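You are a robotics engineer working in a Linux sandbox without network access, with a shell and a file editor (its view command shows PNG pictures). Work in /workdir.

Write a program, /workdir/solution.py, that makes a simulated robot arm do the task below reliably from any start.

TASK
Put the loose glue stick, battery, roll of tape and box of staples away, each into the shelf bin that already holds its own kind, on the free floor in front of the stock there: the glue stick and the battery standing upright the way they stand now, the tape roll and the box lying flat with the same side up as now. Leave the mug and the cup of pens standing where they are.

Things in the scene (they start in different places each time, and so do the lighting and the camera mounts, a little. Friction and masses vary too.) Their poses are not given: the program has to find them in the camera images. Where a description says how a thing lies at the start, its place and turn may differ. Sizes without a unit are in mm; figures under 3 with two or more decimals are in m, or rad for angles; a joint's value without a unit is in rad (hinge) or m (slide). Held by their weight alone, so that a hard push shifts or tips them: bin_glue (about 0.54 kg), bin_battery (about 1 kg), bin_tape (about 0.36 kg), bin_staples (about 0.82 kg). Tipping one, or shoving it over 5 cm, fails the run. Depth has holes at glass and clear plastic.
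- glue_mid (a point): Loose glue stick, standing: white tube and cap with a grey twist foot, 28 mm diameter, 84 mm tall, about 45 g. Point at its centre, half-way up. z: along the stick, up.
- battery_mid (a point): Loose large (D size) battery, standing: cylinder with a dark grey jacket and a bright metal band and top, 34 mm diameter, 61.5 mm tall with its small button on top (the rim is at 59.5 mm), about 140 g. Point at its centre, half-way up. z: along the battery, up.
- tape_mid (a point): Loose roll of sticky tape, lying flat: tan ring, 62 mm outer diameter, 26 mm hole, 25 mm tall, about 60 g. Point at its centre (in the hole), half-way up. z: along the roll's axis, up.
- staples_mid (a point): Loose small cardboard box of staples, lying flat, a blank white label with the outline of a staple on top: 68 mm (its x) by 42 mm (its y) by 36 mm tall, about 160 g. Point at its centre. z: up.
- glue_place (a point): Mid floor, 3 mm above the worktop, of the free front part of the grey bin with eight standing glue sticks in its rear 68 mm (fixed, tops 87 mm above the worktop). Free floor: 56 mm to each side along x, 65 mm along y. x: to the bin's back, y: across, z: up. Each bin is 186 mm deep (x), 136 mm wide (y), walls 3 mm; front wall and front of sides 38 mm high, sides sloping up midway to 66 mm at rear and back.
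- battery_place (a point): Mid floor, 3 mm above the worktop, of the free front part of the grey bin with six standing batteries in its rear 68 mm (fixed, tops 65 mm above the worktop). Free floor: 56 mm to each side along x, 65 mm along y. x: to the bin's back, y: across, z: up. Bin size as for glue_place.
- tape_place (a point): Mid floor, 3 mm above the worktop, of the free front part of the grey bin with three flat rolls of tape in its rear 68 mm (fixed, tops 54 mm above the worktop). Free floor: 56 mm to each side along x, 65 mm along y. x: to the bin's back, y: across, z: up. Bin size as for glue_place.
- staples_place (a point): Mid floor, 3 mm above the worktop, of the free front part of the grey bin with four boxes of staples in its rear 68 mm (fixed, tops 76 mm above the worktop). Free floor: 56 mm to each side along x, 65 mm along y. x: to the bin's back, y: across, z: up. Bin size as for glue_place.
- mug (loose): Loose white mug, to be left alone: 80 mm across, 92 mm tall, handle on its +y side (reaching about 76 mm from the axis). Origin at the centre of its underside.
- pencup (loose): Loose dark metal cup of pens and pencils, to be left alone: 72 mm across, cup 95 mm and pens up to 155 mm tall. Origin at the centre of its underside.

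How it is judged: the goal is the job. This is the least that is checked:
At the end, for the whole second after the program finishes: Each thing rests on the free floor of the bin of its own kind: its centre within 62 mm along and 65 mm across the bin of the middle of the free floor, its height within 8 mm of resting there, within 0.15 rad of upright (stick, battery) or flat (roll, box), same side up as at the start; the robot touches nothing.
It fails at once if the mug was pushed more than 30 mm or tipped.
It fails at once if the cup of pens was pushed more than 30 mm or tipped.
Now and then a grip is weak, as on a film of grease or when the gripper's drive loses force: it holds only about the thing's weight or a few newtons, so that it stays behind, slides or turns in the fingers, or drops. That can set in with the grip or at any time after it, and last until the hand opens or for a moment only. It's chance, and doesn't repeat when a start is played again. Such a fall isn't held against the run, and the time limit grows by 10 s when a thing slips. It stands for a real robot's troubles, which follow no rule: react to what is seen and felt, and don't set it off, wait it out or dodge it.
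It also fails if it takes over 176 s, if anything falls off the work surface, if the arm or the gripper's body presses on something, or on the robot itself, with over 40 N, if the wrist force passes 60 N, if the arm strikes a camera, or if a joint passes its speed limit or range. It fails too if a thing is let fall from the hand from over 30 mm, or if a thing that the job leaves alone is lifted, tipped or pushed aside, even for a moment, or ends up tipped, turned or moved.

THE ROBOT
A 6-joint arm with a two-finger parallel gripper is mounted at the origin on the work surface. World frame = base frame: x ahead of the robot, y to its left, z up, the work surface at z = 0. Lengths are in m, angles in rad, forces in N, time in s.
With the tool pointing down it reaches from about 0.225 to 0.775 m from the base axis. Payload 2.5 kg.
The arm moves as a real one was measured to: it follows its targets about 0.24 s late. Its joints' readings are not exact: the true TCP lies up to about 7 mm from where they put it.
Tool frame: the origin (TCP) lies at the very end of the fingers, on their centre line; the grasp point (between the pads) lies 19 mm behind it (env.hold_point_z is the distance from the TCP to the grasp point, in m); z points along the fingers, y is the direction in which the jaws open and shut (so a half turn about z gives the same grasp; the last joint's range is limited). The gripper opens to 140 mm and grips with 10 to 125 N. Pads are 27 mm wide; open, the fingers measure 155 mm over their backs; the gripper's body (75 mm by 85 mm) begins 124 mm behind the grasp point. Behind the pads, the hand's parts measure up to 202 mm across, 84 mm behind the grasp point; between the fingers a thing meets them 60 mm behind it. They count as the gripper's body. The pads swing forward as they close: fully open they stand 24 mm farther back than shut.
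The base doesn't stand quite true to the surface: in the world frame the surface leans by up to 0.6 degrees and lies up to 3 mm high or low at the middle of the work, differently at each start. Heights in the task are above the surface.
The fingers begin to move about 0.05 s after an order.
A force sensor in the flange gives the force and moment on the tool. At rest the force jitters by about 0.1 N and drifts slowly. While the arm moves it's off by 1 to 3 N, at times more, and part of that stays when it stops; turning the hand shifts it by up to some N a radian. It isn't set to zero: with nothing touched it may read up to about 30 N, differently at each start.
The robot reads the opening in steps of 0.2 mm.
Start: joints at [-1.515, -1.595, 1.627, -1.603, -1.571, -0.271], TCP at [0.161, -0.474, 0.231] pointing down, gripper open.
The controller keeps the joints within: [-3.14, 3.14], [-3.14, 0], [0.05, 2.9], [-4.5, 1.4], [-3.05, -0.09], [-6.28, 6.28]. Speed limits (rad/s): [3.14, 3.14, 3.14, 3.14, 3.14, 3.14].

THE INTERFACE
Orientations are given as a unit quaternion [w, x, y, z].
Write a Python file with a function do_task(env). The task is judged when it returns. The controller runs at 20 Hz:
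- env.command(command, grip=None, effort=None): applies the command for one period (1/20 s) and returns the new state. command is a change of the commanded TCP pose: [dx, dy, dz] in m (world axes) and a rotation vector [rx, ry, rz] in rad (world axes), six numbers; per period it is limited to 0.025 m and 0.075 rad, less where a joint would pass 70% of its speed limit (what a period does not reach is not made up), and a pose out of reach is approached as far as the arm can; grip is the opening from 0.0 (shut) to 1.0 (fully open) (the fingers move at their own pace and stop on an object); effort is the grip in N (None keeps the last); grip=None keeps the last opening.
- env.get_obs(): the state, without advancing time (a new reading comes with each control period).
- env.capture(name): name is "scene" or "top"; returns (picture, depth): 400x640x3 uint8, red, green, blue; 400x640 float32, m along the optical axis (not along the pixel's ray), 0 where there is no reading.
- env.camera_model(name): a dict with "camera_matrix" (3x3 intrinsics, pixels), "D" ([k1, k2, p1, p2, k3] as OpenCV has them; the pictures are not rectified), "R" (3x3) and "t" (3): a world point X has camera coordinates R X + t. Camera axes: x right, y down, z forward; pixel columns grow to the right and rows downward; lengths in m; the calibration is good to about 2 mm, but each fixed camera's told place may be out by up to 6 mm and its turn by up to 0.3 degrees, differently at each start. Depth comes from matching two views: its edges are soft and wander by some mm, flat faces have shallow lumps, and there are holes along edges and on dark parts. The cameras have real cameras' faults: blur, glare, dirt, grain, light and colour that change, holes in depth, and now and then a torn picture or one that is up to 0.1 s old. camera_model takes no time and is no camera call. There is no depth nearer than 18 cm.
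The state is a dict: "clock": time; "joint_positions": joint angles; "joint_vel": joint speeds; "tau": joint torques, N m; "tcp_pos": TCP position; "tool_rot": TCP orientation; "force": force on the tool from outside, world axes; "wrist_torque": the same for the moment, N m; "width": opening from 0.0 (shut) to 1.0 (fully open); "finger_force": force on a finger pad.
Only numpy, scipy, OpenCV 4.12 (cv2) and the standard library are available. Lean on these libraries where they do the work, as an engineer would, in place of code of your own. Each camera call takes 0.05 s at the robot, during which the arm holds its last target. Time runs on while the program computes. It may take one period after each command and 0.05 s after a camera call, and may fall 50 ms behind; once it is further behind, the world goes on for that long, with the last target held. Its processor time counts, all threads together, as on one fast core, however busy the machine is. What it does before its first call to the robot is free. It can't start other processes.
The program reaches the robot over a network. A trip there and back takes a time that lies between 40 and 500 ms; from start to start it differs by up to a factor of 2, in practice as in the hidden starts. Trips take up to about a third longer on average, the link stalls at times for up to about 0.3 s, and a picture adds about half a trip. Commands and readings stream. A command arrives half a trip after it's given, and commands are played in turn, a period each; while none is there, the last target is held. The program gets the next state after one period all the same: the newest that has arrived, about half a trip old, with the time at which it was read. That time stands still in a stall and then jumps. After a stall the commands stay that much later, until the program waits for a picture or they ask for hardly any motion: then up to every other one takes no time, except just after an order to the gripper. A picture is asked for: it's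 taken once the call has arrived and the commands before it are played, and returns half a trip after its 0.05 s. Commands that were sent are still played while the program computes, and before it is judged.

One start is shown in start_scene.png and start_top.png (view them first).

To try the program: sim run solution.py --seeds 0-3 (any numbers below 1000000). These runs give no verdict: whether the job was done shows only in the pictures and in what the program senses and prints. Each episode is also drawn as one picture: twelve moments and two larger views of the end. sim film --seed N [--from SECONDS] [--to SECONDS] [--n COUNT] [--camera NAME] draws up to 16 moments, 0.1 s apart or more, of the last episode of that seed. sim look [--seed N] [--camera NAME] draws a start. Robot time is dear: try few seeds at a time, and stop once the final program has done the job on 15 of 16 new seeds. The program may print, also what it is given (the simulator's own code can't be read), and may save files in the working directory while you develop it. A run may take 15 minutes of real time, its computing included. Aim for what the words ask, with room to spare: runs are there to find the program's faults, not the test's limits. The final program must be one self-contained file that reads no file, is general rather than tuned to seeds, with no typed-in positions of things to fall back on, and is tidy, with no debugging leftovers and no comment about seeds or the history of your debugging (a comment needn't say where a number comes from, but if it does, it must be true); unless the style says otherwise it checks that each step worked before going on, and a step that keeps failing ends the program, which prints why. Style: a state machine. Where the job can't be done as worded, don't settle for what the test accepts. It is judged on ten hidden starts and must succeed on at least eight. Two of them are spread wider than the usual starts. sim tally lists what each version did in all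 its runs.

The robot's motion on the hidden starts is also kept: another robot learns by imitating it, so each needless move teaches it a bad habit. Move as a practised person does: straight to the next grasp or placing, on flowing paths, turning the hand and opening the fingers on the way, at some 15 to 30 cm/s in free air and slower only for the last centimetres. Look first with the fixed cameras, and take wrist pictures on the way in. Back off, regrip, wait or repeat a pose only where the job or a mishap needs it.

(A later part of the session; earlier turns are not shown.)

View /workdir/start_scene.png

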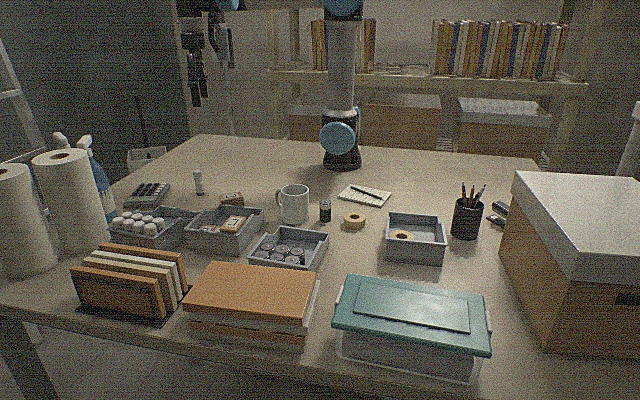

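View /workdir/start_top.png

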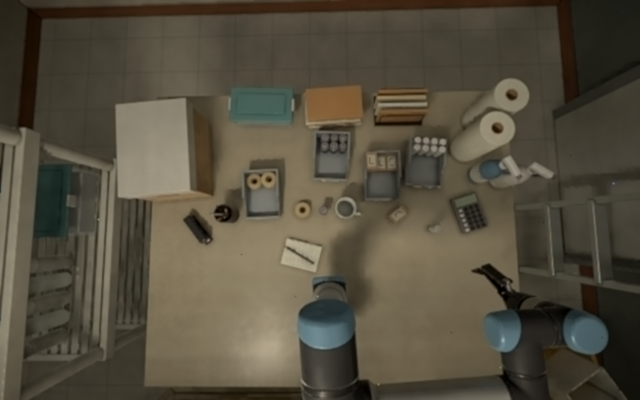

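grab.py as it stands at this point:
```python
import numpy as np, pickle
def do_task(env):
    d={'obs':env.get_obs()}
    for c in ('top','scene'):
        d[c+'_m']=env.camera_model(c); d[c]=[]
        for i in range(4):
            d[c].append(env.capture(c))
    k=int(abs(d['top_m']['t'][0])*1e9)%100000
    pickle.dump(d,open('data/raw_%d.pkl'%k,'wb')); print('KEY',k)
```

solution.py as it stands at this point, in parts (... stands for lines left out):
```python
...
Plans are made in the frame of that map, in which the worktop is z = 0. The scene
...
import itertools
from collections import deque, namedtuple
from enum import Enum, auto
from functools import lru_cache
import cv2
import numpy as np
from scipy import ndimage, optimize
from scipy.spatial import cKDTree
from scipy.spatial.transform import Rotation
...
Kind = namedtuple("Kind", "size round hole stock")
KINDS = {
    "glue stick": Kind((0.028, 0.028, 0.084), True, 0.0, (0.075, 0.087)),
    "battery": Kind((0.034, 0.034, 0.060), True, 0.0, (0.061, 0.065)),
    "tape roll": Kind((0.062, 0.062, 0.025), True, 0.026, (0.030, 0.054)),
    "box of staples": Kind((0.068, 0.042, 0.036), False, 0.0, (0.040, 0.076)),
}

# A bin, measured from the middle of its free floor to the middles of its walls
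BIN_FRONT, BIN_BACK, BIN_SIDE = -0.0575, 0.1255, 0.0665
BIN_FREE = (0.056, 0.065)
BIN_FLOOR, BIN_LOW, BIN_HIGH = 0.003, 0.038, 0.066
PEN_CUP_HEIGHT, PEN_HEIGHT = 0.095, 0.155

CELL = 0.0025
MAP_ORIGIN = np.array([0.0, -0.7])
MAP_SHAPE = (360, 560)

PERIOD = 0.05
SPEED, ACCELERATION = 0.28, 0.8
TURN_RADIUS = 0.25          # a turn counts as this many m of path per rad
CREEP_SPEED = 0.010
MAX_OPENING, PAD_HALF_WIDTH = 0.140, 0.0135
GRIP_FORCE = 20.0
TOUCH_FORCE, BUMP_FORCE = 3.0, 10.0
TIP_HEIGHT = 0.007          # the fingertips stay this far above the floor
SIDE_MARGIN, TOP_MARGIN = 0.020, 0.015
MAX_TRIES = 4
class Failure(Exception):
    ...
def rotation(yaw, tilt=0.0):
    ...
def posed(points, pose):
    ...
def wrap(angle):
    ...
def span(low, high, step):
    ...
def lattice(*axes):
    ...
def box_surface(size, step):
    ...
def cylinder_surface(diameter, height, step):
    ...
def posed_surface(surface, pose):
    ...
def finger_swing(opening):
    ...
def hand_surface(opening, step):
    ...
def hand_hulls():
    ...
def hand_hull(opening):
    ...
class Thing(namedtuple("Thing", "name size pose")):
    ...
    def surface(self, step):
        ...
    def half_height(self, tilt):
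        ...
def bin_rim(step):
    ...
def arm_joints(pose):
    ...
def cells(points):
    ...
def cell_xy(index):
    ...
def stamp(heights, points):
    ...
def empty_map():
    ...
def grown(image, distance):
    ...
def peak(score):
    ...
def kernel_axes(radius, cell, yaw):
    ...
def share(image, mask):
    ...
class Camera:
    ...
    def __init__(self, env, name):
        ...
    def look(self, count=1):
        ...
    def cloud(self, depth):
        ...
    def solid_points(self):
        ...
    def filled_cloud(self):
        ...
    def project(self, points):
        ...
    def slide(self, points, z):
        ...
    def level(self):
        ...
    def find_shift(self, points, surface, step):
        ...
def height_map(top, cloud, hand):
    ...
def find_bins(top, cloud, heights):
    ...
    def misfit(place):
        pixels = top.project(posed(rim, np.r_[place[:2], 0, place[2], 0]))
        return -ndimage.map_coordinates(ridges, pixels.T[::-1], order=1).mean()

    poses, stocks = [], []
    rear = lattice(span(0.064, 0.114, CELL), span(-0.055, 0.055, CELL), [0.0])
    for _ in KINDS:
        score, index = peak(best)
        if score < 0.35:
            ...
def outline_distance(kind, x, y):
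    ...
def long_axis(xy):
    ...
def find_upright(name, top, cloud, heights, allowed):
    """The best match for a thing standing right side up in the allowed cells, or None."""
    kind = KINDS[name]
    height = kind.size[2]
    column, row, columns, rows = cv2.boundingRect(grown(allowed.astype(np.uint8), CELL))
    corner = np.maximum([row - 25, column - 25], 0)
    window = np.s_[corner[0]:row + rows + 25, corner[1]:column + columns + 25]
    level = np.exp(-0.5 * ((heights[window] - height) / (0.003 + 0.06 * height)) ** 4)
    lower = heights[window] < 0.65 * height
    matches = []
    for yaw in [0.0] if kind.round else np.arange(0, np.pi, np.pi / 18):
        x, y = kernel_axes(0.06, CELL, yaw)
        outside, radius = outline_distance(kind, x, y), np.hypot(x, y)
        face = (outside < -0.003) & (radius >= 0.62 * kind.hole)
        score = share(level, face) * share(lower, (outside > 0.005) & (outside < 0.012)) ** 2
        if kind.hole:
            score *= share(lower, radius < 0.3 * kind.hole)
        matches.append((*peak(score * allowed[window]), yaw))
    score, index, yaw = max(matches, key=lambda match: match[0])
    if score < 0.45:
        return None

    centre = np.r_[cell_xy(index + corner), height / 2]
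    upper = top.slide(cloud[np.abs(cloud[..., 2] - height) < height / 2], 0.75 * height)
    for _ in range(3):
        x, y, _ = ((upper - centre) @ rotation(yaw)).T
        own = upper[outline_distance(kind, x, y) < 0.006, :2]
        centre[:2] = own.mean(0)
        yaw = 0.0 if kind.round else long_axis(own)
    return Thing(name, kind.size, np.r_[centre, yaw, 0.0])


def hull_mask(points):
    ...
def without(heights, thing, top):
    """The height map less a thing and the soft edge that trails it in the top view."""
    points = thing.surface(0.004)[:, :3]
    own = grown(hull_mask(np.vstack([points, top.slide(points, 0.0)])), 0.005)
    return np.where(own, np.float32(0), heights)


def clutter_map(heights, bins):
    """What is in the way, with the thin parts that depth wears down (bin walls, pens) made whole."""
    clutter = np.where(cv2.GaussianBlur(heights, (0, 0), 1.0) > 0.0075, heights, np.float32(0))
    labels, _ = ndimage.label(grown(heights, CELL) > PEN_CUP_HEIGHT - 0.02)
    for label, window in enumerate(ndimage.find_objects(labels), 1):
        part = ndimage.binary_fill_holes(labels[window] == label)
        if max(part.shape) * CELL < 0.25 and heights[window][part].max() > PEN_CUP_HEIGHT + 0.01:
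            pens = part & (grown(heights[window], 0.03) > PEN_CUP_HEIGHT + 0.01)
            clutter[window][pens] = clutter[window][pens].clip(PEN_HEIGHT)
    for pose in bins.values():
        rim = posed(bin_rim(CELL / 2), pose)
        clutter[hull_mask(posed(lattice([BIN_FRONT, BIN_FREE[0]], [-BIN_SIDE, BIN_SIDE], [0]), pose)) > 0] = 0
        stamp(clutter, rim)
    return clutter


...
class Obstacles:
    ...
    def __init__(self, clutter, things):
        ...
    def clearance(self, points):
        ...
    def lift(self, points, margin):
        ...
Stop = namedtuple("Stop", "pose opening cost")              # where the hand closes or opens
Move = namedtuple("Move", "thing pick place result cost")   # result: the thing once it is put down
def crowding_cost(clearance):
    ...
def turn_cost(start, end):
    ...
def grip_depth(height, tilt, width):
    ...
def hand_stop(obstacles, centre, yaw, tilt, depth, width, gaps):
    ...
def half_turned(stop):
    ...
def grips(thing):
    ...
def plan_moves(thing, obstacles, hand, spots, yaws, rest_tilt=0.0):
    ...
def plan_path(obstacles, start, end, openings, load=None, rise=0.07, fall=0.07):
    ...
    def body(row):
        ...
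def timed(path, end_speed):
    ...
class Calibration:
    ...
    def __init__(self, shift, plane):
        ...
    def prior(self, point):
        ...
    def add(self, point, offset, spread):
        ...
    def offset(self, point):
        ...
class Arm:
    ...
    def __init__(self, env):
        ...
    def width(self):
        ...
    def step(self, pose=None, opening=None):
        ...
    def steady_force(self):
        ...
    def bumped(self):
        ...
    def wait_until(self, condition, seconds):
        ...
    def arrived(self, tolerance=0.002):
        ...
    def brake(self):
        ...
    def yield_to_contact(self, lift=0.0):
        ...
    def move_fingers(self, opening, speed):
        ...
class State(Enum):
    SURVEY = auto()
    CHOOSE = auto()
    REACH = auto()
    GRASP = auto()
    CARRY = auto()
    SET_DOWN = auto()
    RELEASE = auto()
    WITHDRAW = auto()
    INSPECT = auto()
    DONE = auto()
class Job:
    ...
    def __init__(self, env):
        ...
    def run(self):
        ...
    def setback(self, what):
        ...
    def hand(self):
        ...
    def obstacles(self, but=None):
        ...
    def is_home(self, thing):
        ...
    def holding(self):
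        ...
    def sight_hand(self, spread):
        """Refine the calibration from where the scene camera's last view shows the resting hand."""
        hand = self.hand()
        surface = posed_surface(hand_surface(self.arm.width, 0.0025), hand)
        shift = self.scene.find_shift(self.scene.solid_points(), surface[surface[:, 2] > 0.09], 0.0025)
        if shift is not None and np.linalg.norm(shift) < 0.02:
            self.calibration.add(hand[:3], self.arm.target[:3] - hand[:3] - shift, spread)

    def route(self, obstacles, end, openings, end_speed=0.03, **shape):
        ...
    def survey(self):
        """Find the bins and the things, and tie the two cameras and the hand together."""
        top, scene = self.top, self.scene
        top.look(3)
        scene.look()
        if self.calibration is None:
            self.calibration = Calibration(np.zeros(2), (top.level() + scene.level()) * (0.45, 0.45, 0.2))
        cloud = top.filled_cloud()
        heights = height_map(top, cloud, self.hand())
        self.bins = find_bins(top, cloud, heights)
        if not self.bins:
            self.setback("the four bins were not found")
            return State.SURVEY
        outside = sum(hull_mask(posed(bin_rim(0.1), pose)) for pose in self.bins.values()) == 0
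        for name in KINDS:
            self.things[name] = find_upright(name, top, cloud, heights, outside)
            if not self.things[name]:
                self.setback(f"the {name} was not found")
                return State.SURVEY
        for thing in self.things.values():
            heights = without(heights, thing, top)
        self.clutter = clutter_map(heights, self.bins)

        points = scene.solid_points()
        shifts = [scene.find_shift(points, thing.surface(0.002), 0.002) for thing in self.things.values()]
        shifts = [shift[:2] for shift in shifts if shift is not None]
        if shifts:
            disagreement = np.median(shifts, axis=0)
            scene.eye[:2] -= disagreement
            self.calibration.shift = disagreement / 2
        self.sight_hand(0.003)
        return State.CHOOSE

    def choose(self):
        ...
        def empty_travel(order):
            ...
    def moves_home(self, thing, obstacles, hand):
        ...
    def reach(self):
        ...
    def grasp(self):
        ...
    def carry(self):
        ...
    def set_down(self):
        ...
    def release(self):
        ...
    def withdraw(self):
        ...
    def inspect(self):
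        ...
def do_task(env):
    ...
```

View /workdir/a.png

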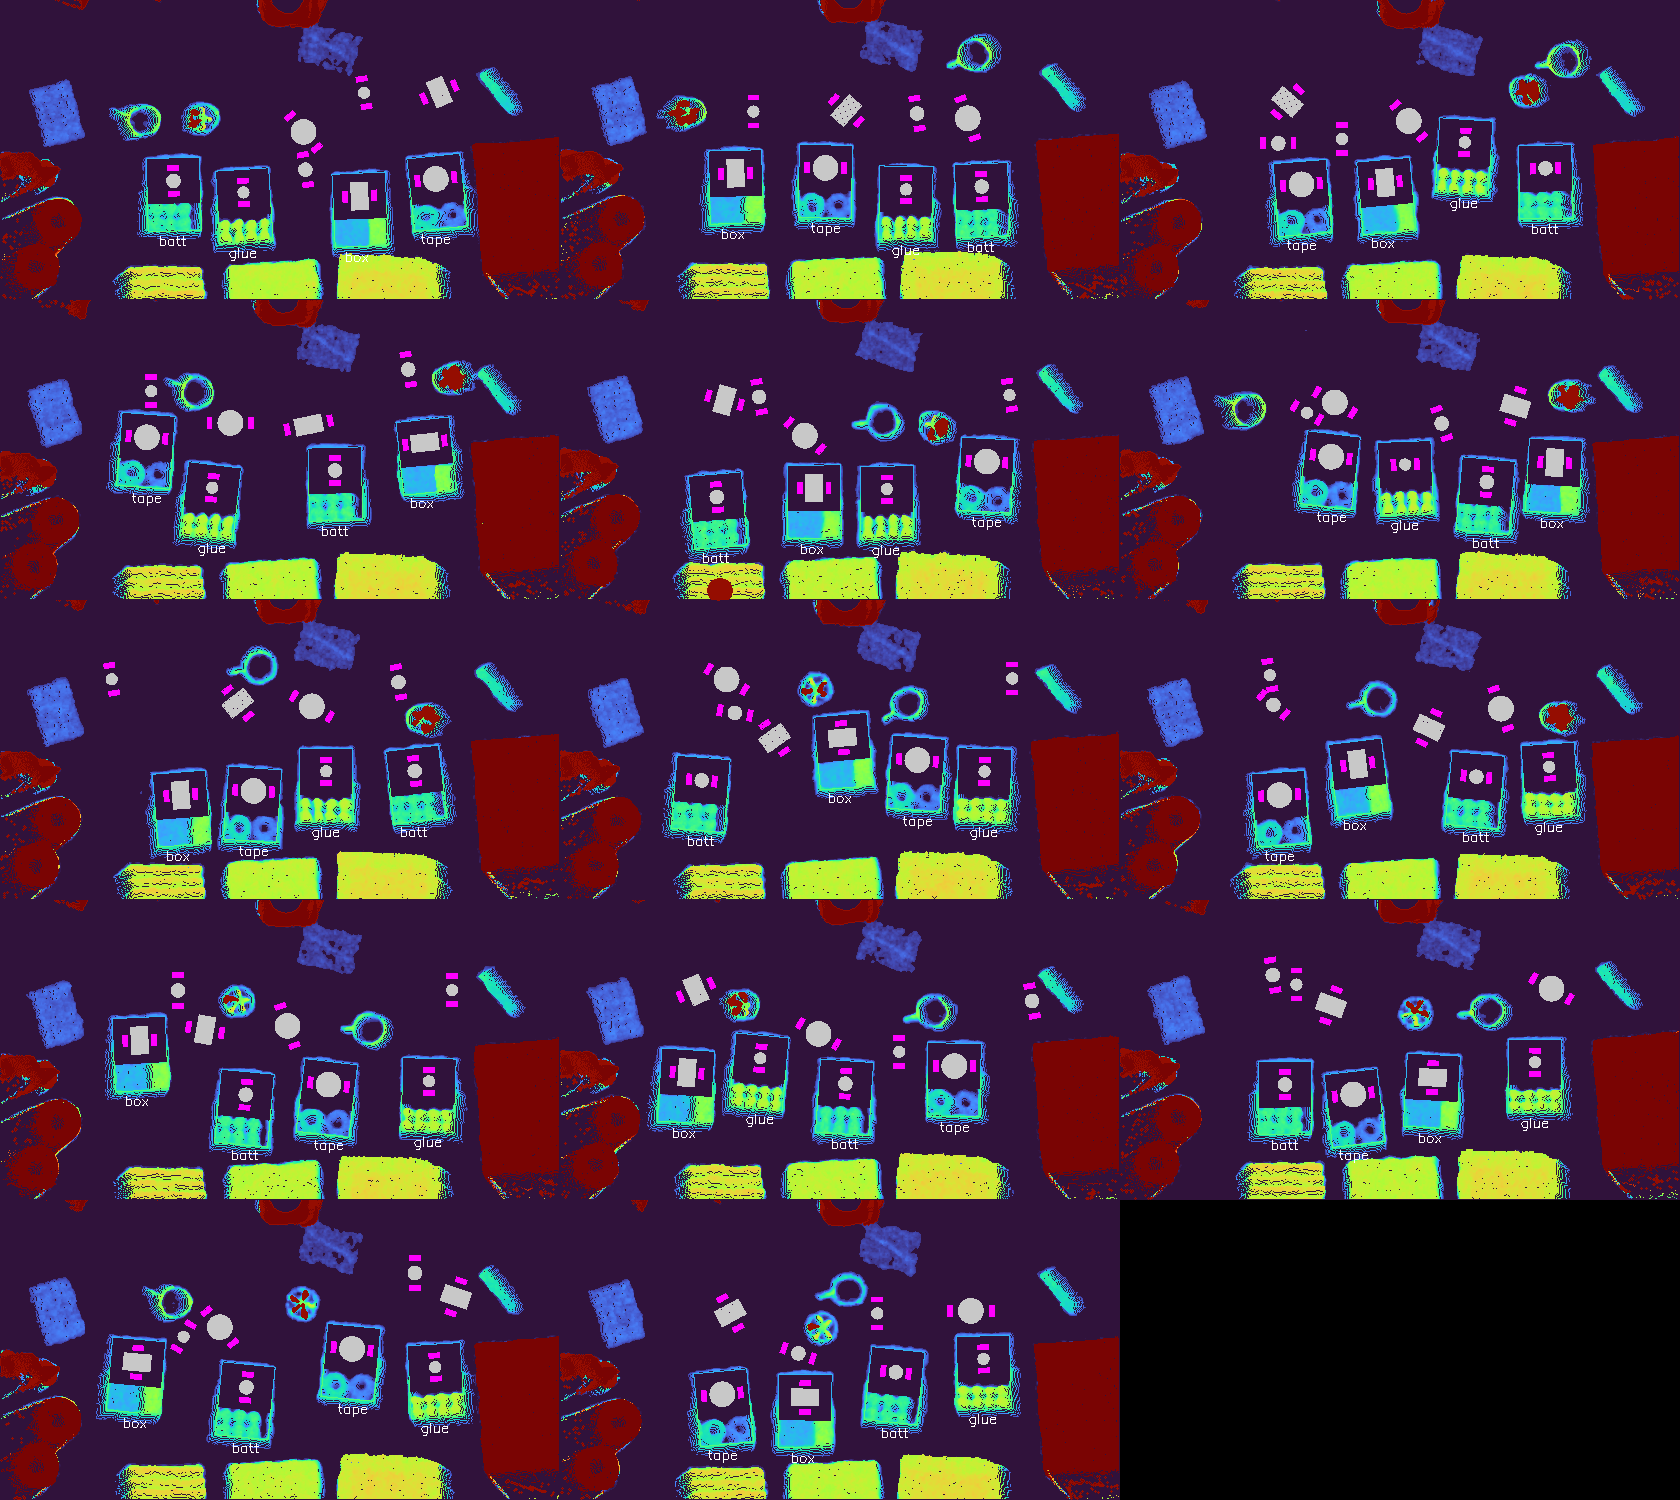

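```bash
cd /workdir; cat > v5.py <<'E'
import pickle,numpy as np,cv2,solution as S
from scipy.spatial.transform import Rotation as Ro
np.set_printoptions(precision=1,suppress=True,linewidth=200)
d=pickle.load(open('data/exp.pkl','rb'))
class E:
    def camera_model(s,n): return d[n+'_m']
c=S.Camera(E(),'scene'); ims=[]
for i,(o,sc,tp) in enumerate(d['shots']):
    c.depth=sc[1]; x=Ro.from_quat(o['tool_rot'],scalar_first=True).as_matrix()[:,0]; pose=np.r_[o['tcp_pos'],np.arctan2(x[1],x[0]),0]
    hs=S.hand_surface(o['width']*.14,.0025); P=c.solid_points()
    print(i,[ (c.find_shift(P,S.posed_surface(hs,pose+(0,0,dz,0,0)),.0025)+(0,0,dz))*1000 for dz in (0.003,.01,.017)])
    if i in (1,3,6):
        L=(P-pose[:3]-(0,0,.01))@S.rotation(pose[3]); L=L[(abs(L[:,:2])<.11).all(1)&(L[:,2]>-.01)]
        for a,w in ((1,440),(0,200)):
            im=np.zeros((700,w,3),'u1')
            for q in hs: cv2.circle(im,(int(w/2+q[a]*2000),int(680-q[2]*2000)),1,(90,90,90),-1)
            for q in L: cv2.circle(im,(int(w/2+q[a]*2000),int(680-q[2]*2000)),1,(0,255,255),-1)
            ims.append(im)
cv2.imwrite('a.png',np.hstack(ims))
E
python3 v5.py
```

View /workdir/a.png

```text
0 [array([-2.6, -5.2, 13.7]), array([-2.6, -5.3, 14.8]), array([-2.9, -5.1, 15.9])]
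1 [array([-4.3,  1.5,  6.3]), array([-4.3,  1.5,  6.6]), array([-4.4,  1.5,  7.3])]
2 [array([-4.6,  1.5,  6.2]), array([-4.6,  1.5,  6.2]), array([-4.6,  1.5,  6.9])]
3 [array([-4.7,  2. ,  5.8]), array([-4.7,  2. ,  6.3]), array([-4.8,  2. ,  6.8])]
4 [array([-4.6,  1.6,  5.9]), array([-4.6,  1.6,  5.9]), array([-4.6,  1.5,  6.9])]
5 [array([-4.7,  1.7,  5.3]), array([-4.8,  1.8,  6.2]), array([-4.8,  1.8,  6.2])]
6 [array([-3.5,  1.9,  8. ]), array([-3.5,  1.9,  8. ]), array([-3.5,  1.9,  8.2])]
7 [array([-4.4,  2.2, 16.3]), array([-4.2,  2.4, 19. ]), array([-4.2,  2.2, 21.3])]
8 [array([-4.4,  2.5, 16.6]), array([-4.5,  2.7, 21.1]), array([-4.5,  2.9, 22.7])]
9 [array([-3.6, -1.4, 15.1]), array([-3.5, -1.4, 16.2]), array([-3.6, -1.4, 17.7])]
```

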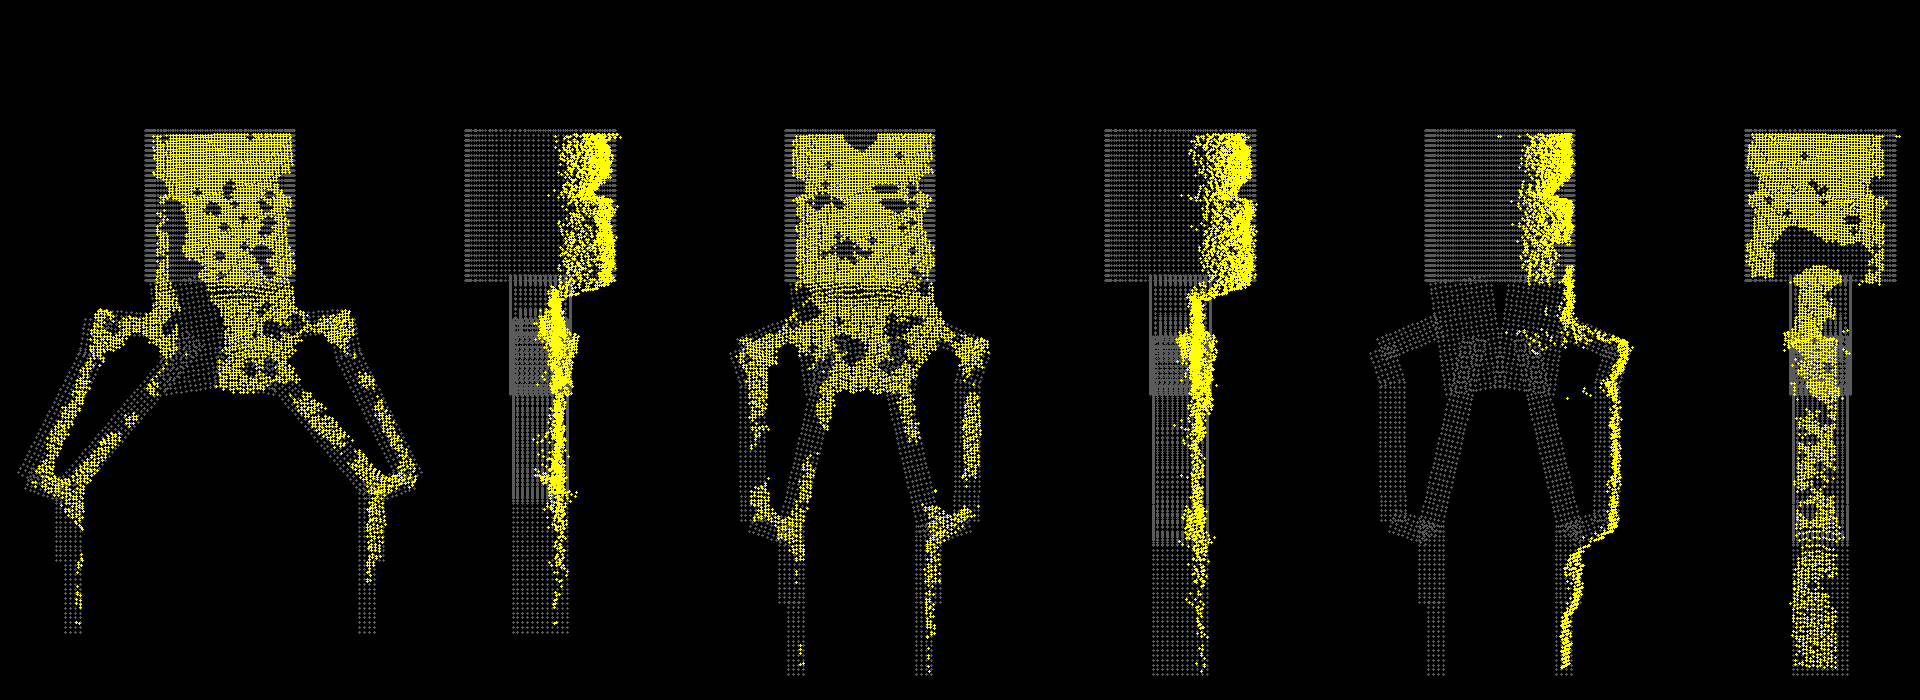

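```bash
cd /workdir; cat > ed.py <<'E'
def rep(*pairs):
    s=open('solution.py').read()
    for a,b in pairs:
        if isinstance(a,tuple):
            assert s.count(a[0])==1,a; i=s.index(a[0]); j=s.index(a[1],i); s=s[:i]+b+s[j:]
        else:
            assert s.count(a)==1,(s.count(a),a); s=s.replace(a,b)
    open('solution.py','w').write(s)
E
python3 - <<'E'
from ed import rep
rep((('        surface = posed_surface(hand_surface(self.arm.width','        if shift is not None and'),
'''        points = self.scene.solid_points()
        behind_tips = (points - hand[:3]) @ rotation(*hand[3:])[:, 2]
        surface = posed_surface(hand_surface(self.arm.width, 0.0025), hand)
        shift = self.scene.find_shift(points[(behind_tips > 0.07) & (behind_tips < 0.24)], surface, 0.0025)
'''),
(('def clutter_map','    for pose in bins.values():\n        rim'),
'''def clutter_map(heights, bins, outside_bins):
    """What is in the way, with the thin parts that depth wears down (rims, pens, bin walls) made whole."""
    clutter = np.where(cv2.GaussianBlur(heights, (0, 0), 1.0) > 0.0075, heights, np.float32(0))
    tall = (heights > 0.65 * CUP_HEIGHT) & outside_bins
    clutter[tall] = clutter[tall].clip(CUP_HEIGHT)
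    radius = np.hypot(*kernel_axes(0.06, CELL, 0))
    _, pen_cup = peak(share(tall, radius < 0.033) * share(~tall, np.abs(radius - 0.052) < 0.005) ** 3)
    pens = cv2.circle(empty_map(), pen_cup[::-1].tolist(), round(0.04 / CELL), PEN_HEIGHT, -1)
    clutter = np.maximum(clutter, pens)
'''),
('PEN_CUP_HEIGHT, PEN','CUP_HEIGHT, PEN'),
('clutter_map(heights, self.bins)','clutter_map(heights, self.bins, outside)'),
('''    matches = []
''','''    parts, _ = ndimage.label(~lower)
    part_of_larger = np.bincount(parts.ravel())[parts] * CELL ** 2 > 2.2 * kind.size[0] * kind.size[1]
    weight = allowed[window] * np.where(part_of_larger & ~lower, 0.65, 1.0)
    matches = []
'''),
('score * allowed[window]','score * weight'),('score < 0.45','score < 0.35'))
E
cat > dbg.py <<'E'


# ---- harness
import pickle
np.set_printoptions(precision=1,suppress=True,linewidth=200)
_do=do_task; LOG=[]; CUR=['']; SHOTS=[]; JOB=[]
def _wrap(n):
    f=getattr(Job,n)
    def g(self):
        CUR[0]=n; JOB[:]=[self]; r=f(self)
        if n=='choose' and r is State.REACH:
            m=self.move; print('%.1f'%self.arm.state['clock'],m.thing.name,'at',m.thing.pose*[1e3,1e3,1e3,57.3,57.3],'pick',m.pick.pose[2:]*[1e3,57.3,57.3],'place',m.place.pose*[1e3,1e3,1e3,57.3,57.3],'cost %.1f %.1f'%(m.pick.cost,m.place.cost))
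        if n=='inspect':
            print('%.1f'%self.arm.state['clock'],'INSPECT',[(k[:4],(t.pose[:3]-self.bins[k][:3])@rotation(self.bins[k][3])*1e3,round(float(t.pose[4]),2)) for k,t in self.things.items()])
        return r
    setattr(Job,n,g)
for _s in State:
    if _s is not State.DONE: _wrap(_s.name.lower())
_add=Calibration.add
def _a(self,p,o,s):
    print('      sight',o*1e3,'innov',(o-self.offset(p))*1e3); _add(self,p,o,s)
Calibration.add=_a
class W:
    def __init__(s,e): s.e=e; s.get_obs=e.get_obs; s.camera_model=e.camera_model
    def capture(s,n):
        r=s.e.capture(n); SHOTS.append((n,CUR[0],s.e.get_obs(),r)); return r
    def command(s,c,g=None,e=None):
        o=s.e.command(c,g,e); LOG.append((CUR[0],np.array(c),g,o)); return o
def do_task(env):
    try: _do(W(env))
    finally:
        k=int(abs(env.camera_model('top')['t'][0])*1e9)%100000; print('KEY',k)
        pickle.dump(dict(log=LOG,shots=SHOTS,top_m=env.camera_model('top'),scene_m=env.camera_model('scene')),open('data/raw_%d.pkl'%k,'wb'))
E
cat > go.sh <<'E'
cat solution.py dbg.py $2 > dev.py; sim run dev.py --seeds $1 > run.log 2>&1; cat run.log
grep -E "^seed [0-9]+:|KEY" run.log | paste - - | awk '{gsub(":","",$2); system("mv data/raw_"$NF".pkl data/r"$2".pkl")}'
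E
OMP_NUM_THREADS=1 python3 off.py $(seq 0 13) | grep -v glue; bash go.sh 0-1
```

```text
1035
seed 0 [-11.6  -0.8  -3.5] [-13.1  -1.1  -0.8] [-13.1  -0.7  -2.2] [-11.2  -1.9  -1.2] [ 2.6 -0.7  4.9] 
   bins [0.71, 0.7, 0.66, 0.54] things [(0.74, 0.23), (0.88, 0.38), (0.77, 0.17), (0.94, 0.28)] t 0.78 0.02 0.01
seed 1 [ 3.6 -9.4 -3.2] [ 5.9 -8.3 -4.3] [ 4.8 -9.1  0. ] [ 7.2 -9.   0.4] [0.1 5.5 0.1] 
   bins [0.68, 0.63, 0.58, 0.54] things [(0.76, 0.23), (0.91, 0.49), (0.69, 0.18), (0.88, 0.24)] t 0.74 0.02 0.01
seed 2 [-8.7  1.2 -1.7] [-9.1 -0.6 -1.7] [-7.   0.1 -2.3] [-12.   -0.4  -2.1] [5.7 3.  1.7] 
   bins [0.69, 0.69, 0.62, 0.56] things [(0.61, 0.27), (0.66, 0.32), (0.74, 0.21), (0.93, 0.22)] t 0.75 0.02 0.01
seed 3 [-0.4  4.5 -1.9] [-3.7  2.  -2.8] [-2.8  3.8 -1.5] [ 1.9  0.6 -2.5] [10.1 -5.2  6.3] 
   bins [0.7, 0.63, 0.63, 0.57] things [(0.76, 0.22), (0.91, 0.37), (0.85, 0.18), (0.86, 0.24)] t 0.76 0.02 0.01
seed 4 [-2.8 -3.1 -1.6] [ 2.5  1.2 -4.2] [ 4.2 -1.5 -0.8] [ 3.1  0.6 -0.9] [ 0.1 -6.   1.7] 
   bins [0.72, 0.66, 0.62, 0.55] things [(0.77, 0.21), (0.75, 0.39), (0.88, 0.17), (0.9, 0.24)] t 0.84 0.02 0.01
seed 5 [ 3.7 -0.3 -0.7] [ 0.3 -3.4 -3.1] [ 5.5 -1.4 -2.8] [ 0.1 -4.6  1. ] [6.  2.2 6.5] 
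   bins [0.7, 0.68, 0.65, 0.61] things [(0.79, 0.32), (0.7, 0.43), (0.82, 0.17), (0.89, 0.24)] t 0.73 0.02 0.01
seed 6 [ 1.6 -3.  -1. ] [ 3.5  4.5 -2.9] [ 5.4  1.1 -2.1] [2.4 0.3 0. ] [ 3.  -2.9  3.6] 
   bins [0.74, 0.71, 0.63, 0.56] things [(0.8, 0.2), (0.75, 0.4), (0.85, 0.16), (0.92, 0.22)] t 0.69 0.02 0.01
seed 7 [ 1.1  1.6 -3.3] [-0.5  5.4  0.3] [ 5.4  3.4 -4.1] [0.4 9.4 0.9] [5.4 6.3 1.7] 
   bins [0.67, 0.65, 0.63, 0.6] things [(0.75, 0.22), (0.83, 0.41), (0.94, 0.18), (0.87, 0.25)] t 0.71 0.02 0.01
seed 8 [4.4 0.3 0.9] [ 7.9 -0.7 -2.8] [ 4.3  1.1 -0.9] [3.7 1.7 0.1] [ 6.9 -0.6  3. ] 
   bins [0.74, 0.66, 0.63, 0.59] things [(0.74, 0.25), (0.85, 0.33), (0.85, 0.19), (0.85, 0.24)] t 0.70 0.02 0.01
seed 9 [-11.3  -3.9   0.4] [-7.7  3.7  1.3] [-7.5  0.7 -2.5] [-8.9  1.   0. ] [ 5.4  2.3 -0.1] 
   bins [0.69, 0.61, 0.6, 0.56] things [(0.68, 0.21), (0.84, 0.42), (0.7, 0.16), (0.86, 0.23)] t 0.69 0.02 0.01
seed 10 [-1.2  7.2 -0.3] [-3.9  2.8  0. ] [ 2.2  2.7 -3.3] [0.2 4.9 0.4] [0.6 3.8 2.3] 
   bins [0.7, 0.66, 0.63, 0.62] things [(0.61, 0.24), (0.76, 0.33), (0.82, 0.18), (0.88, 0.24)] t 0.68 0.02 0.01
seed 11 [ 0.4 -1.7 -4.7] [ 1.6 -2.2 -3.9] [ 1.7 -2.8 -0.5] [ 1.6 -5.9  2.3] [ 1.9 -7.4  1.1] 
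   bins [0.64, 0.64, 0.56, 0.5] things [(0.66, 0.22), (0.89, 0.3), (0.82, 0.17), (0.94, 0.28)] t 0.68 0.02 0.01
seed 12 [-4.7 -2.7  1.8] [-6.2 -1.4 -4.2] [-3.5 -4.7 -0.8] [-3.3 -3.4 -2. ] [ 4.  -5.2  1.5] 
   bins [0.71, 0.65, 0.62, 0.57] things [(0.78, 0.25), (0.95, 0.36), (0.89, 0.19), (0.92, 0.24)] t 0.68 0.02 0.01
seed 13 [-9.6 -1.1 -0.9] [-9.3 -2.6 -1.6] [-2.4  1.2 -2.9] [-8.8  1.2 -0.9] [3.  1.7 2.8] 
   bins [0.72, 0.65, 0.64, 0.57] things [(0.68, 0.2), (0.76, 0.39), (0.78, 0.18), (0.9, 0.25)] t 0.70 0.02 0.01
seed 0: stopped at 7.54 s: the force at the wrist passed 60 N (7.54 s, 0.84 s of it while the program computed)
  peaks (forces smoothed over 0.04 s; joint_speed as a share of its limit): {'wrist_N': 71.08, 'joint_speed': 0.62}
  printed:
          sight [-7.8  0.8 -5.4] innov [-1.9  1.4 -4.5]
    0.0 tape roll at [477.   57.2  12.5 130.    0. ] pick [  3.6 310.   -0. ] place [596.1 388.1   6.6 366.6  -0. ] cost 0.0 0.8
seed 1: stopped at 6.74 s: the force at the wrist passed 60 N (6.74 s, 0.87 s of it while the program computed)
  peaks (forces smoothed over 0.04 s; joint_speed as a share of its limit): {'wrist_N': 70.63, 'joint_speed': 0.63}
  printed:
          sight [  2.7 -11.4  -1.7] innov [ 0.1 -6.1 -0.5]
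    0.0 glue stick at [ 427.2 -218.6   42.    90.     0. ] pick [ 25. 270.  -0.] place [622.3 163.5  28.  268.9  -0. ] cost 0.0 0.0
seed 0 drawn, picture: /workdir/pics/film_17_0.png
seed 1 drawn, picture: /workdir/pics/film_17_1.png
2 run
sh: -c: line 1: syntax error near unexpected token `)'
sh: -c: line 1: `mv data/raw_computed).pkl data/r0.pkl'
```

View /workdir/pics/film_17_1.png

```bash
cd /workdir; ls data
```

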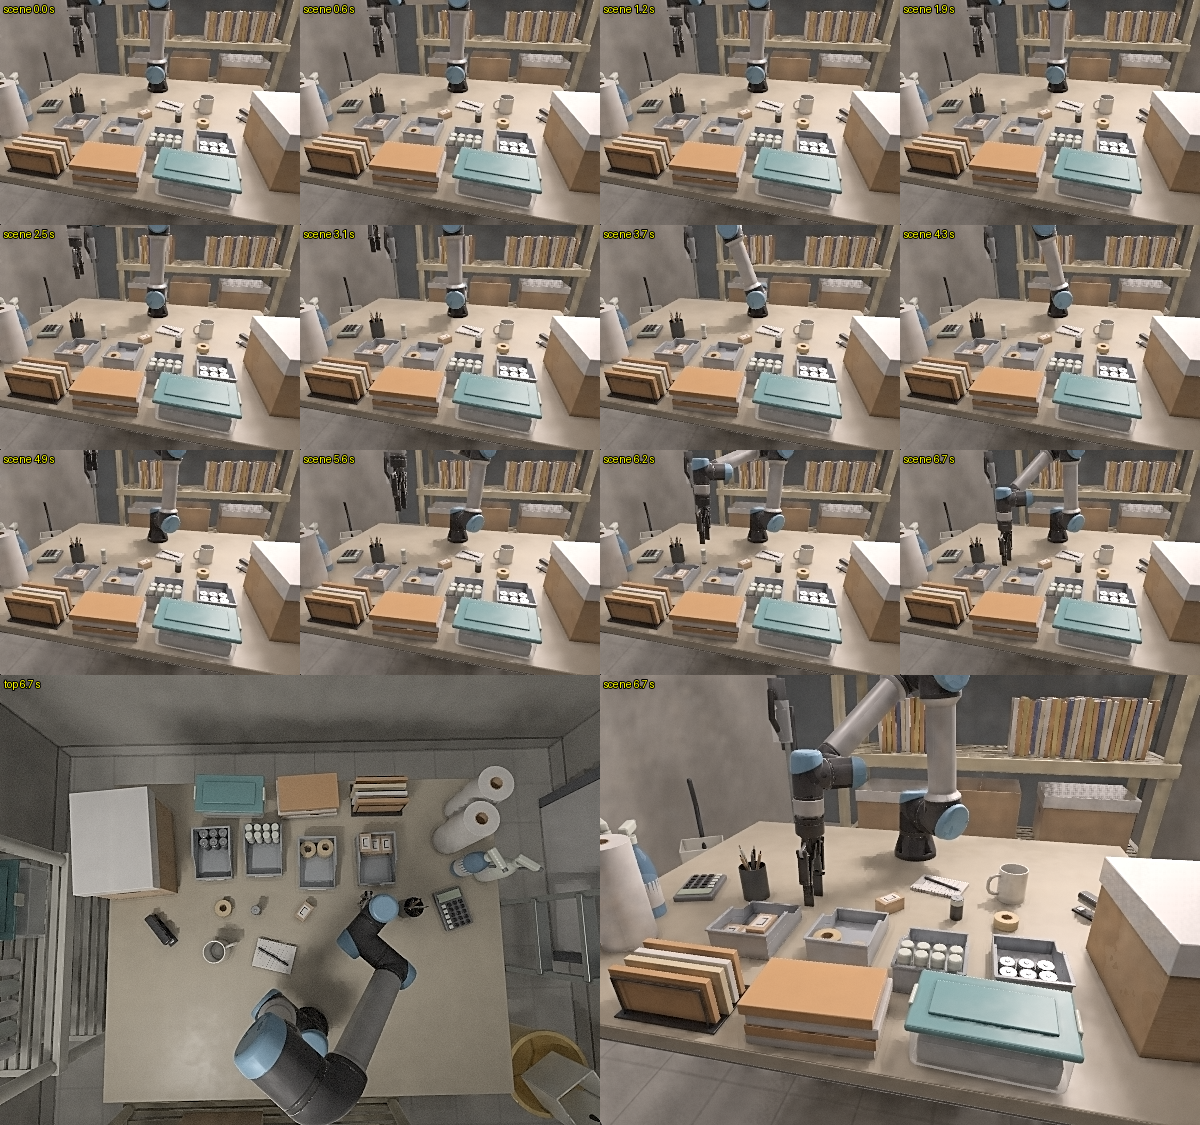

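```text
exp.pkl
s0.pkl
s1.pkl
s10.pkl
s11.pkl
s12.pkl
s13.pkl
s2.pkl
s3.pkl
s4.pkl
s5.pkl
s6.pkl
s7.pkl
s8.pkl
s9.pkl
```

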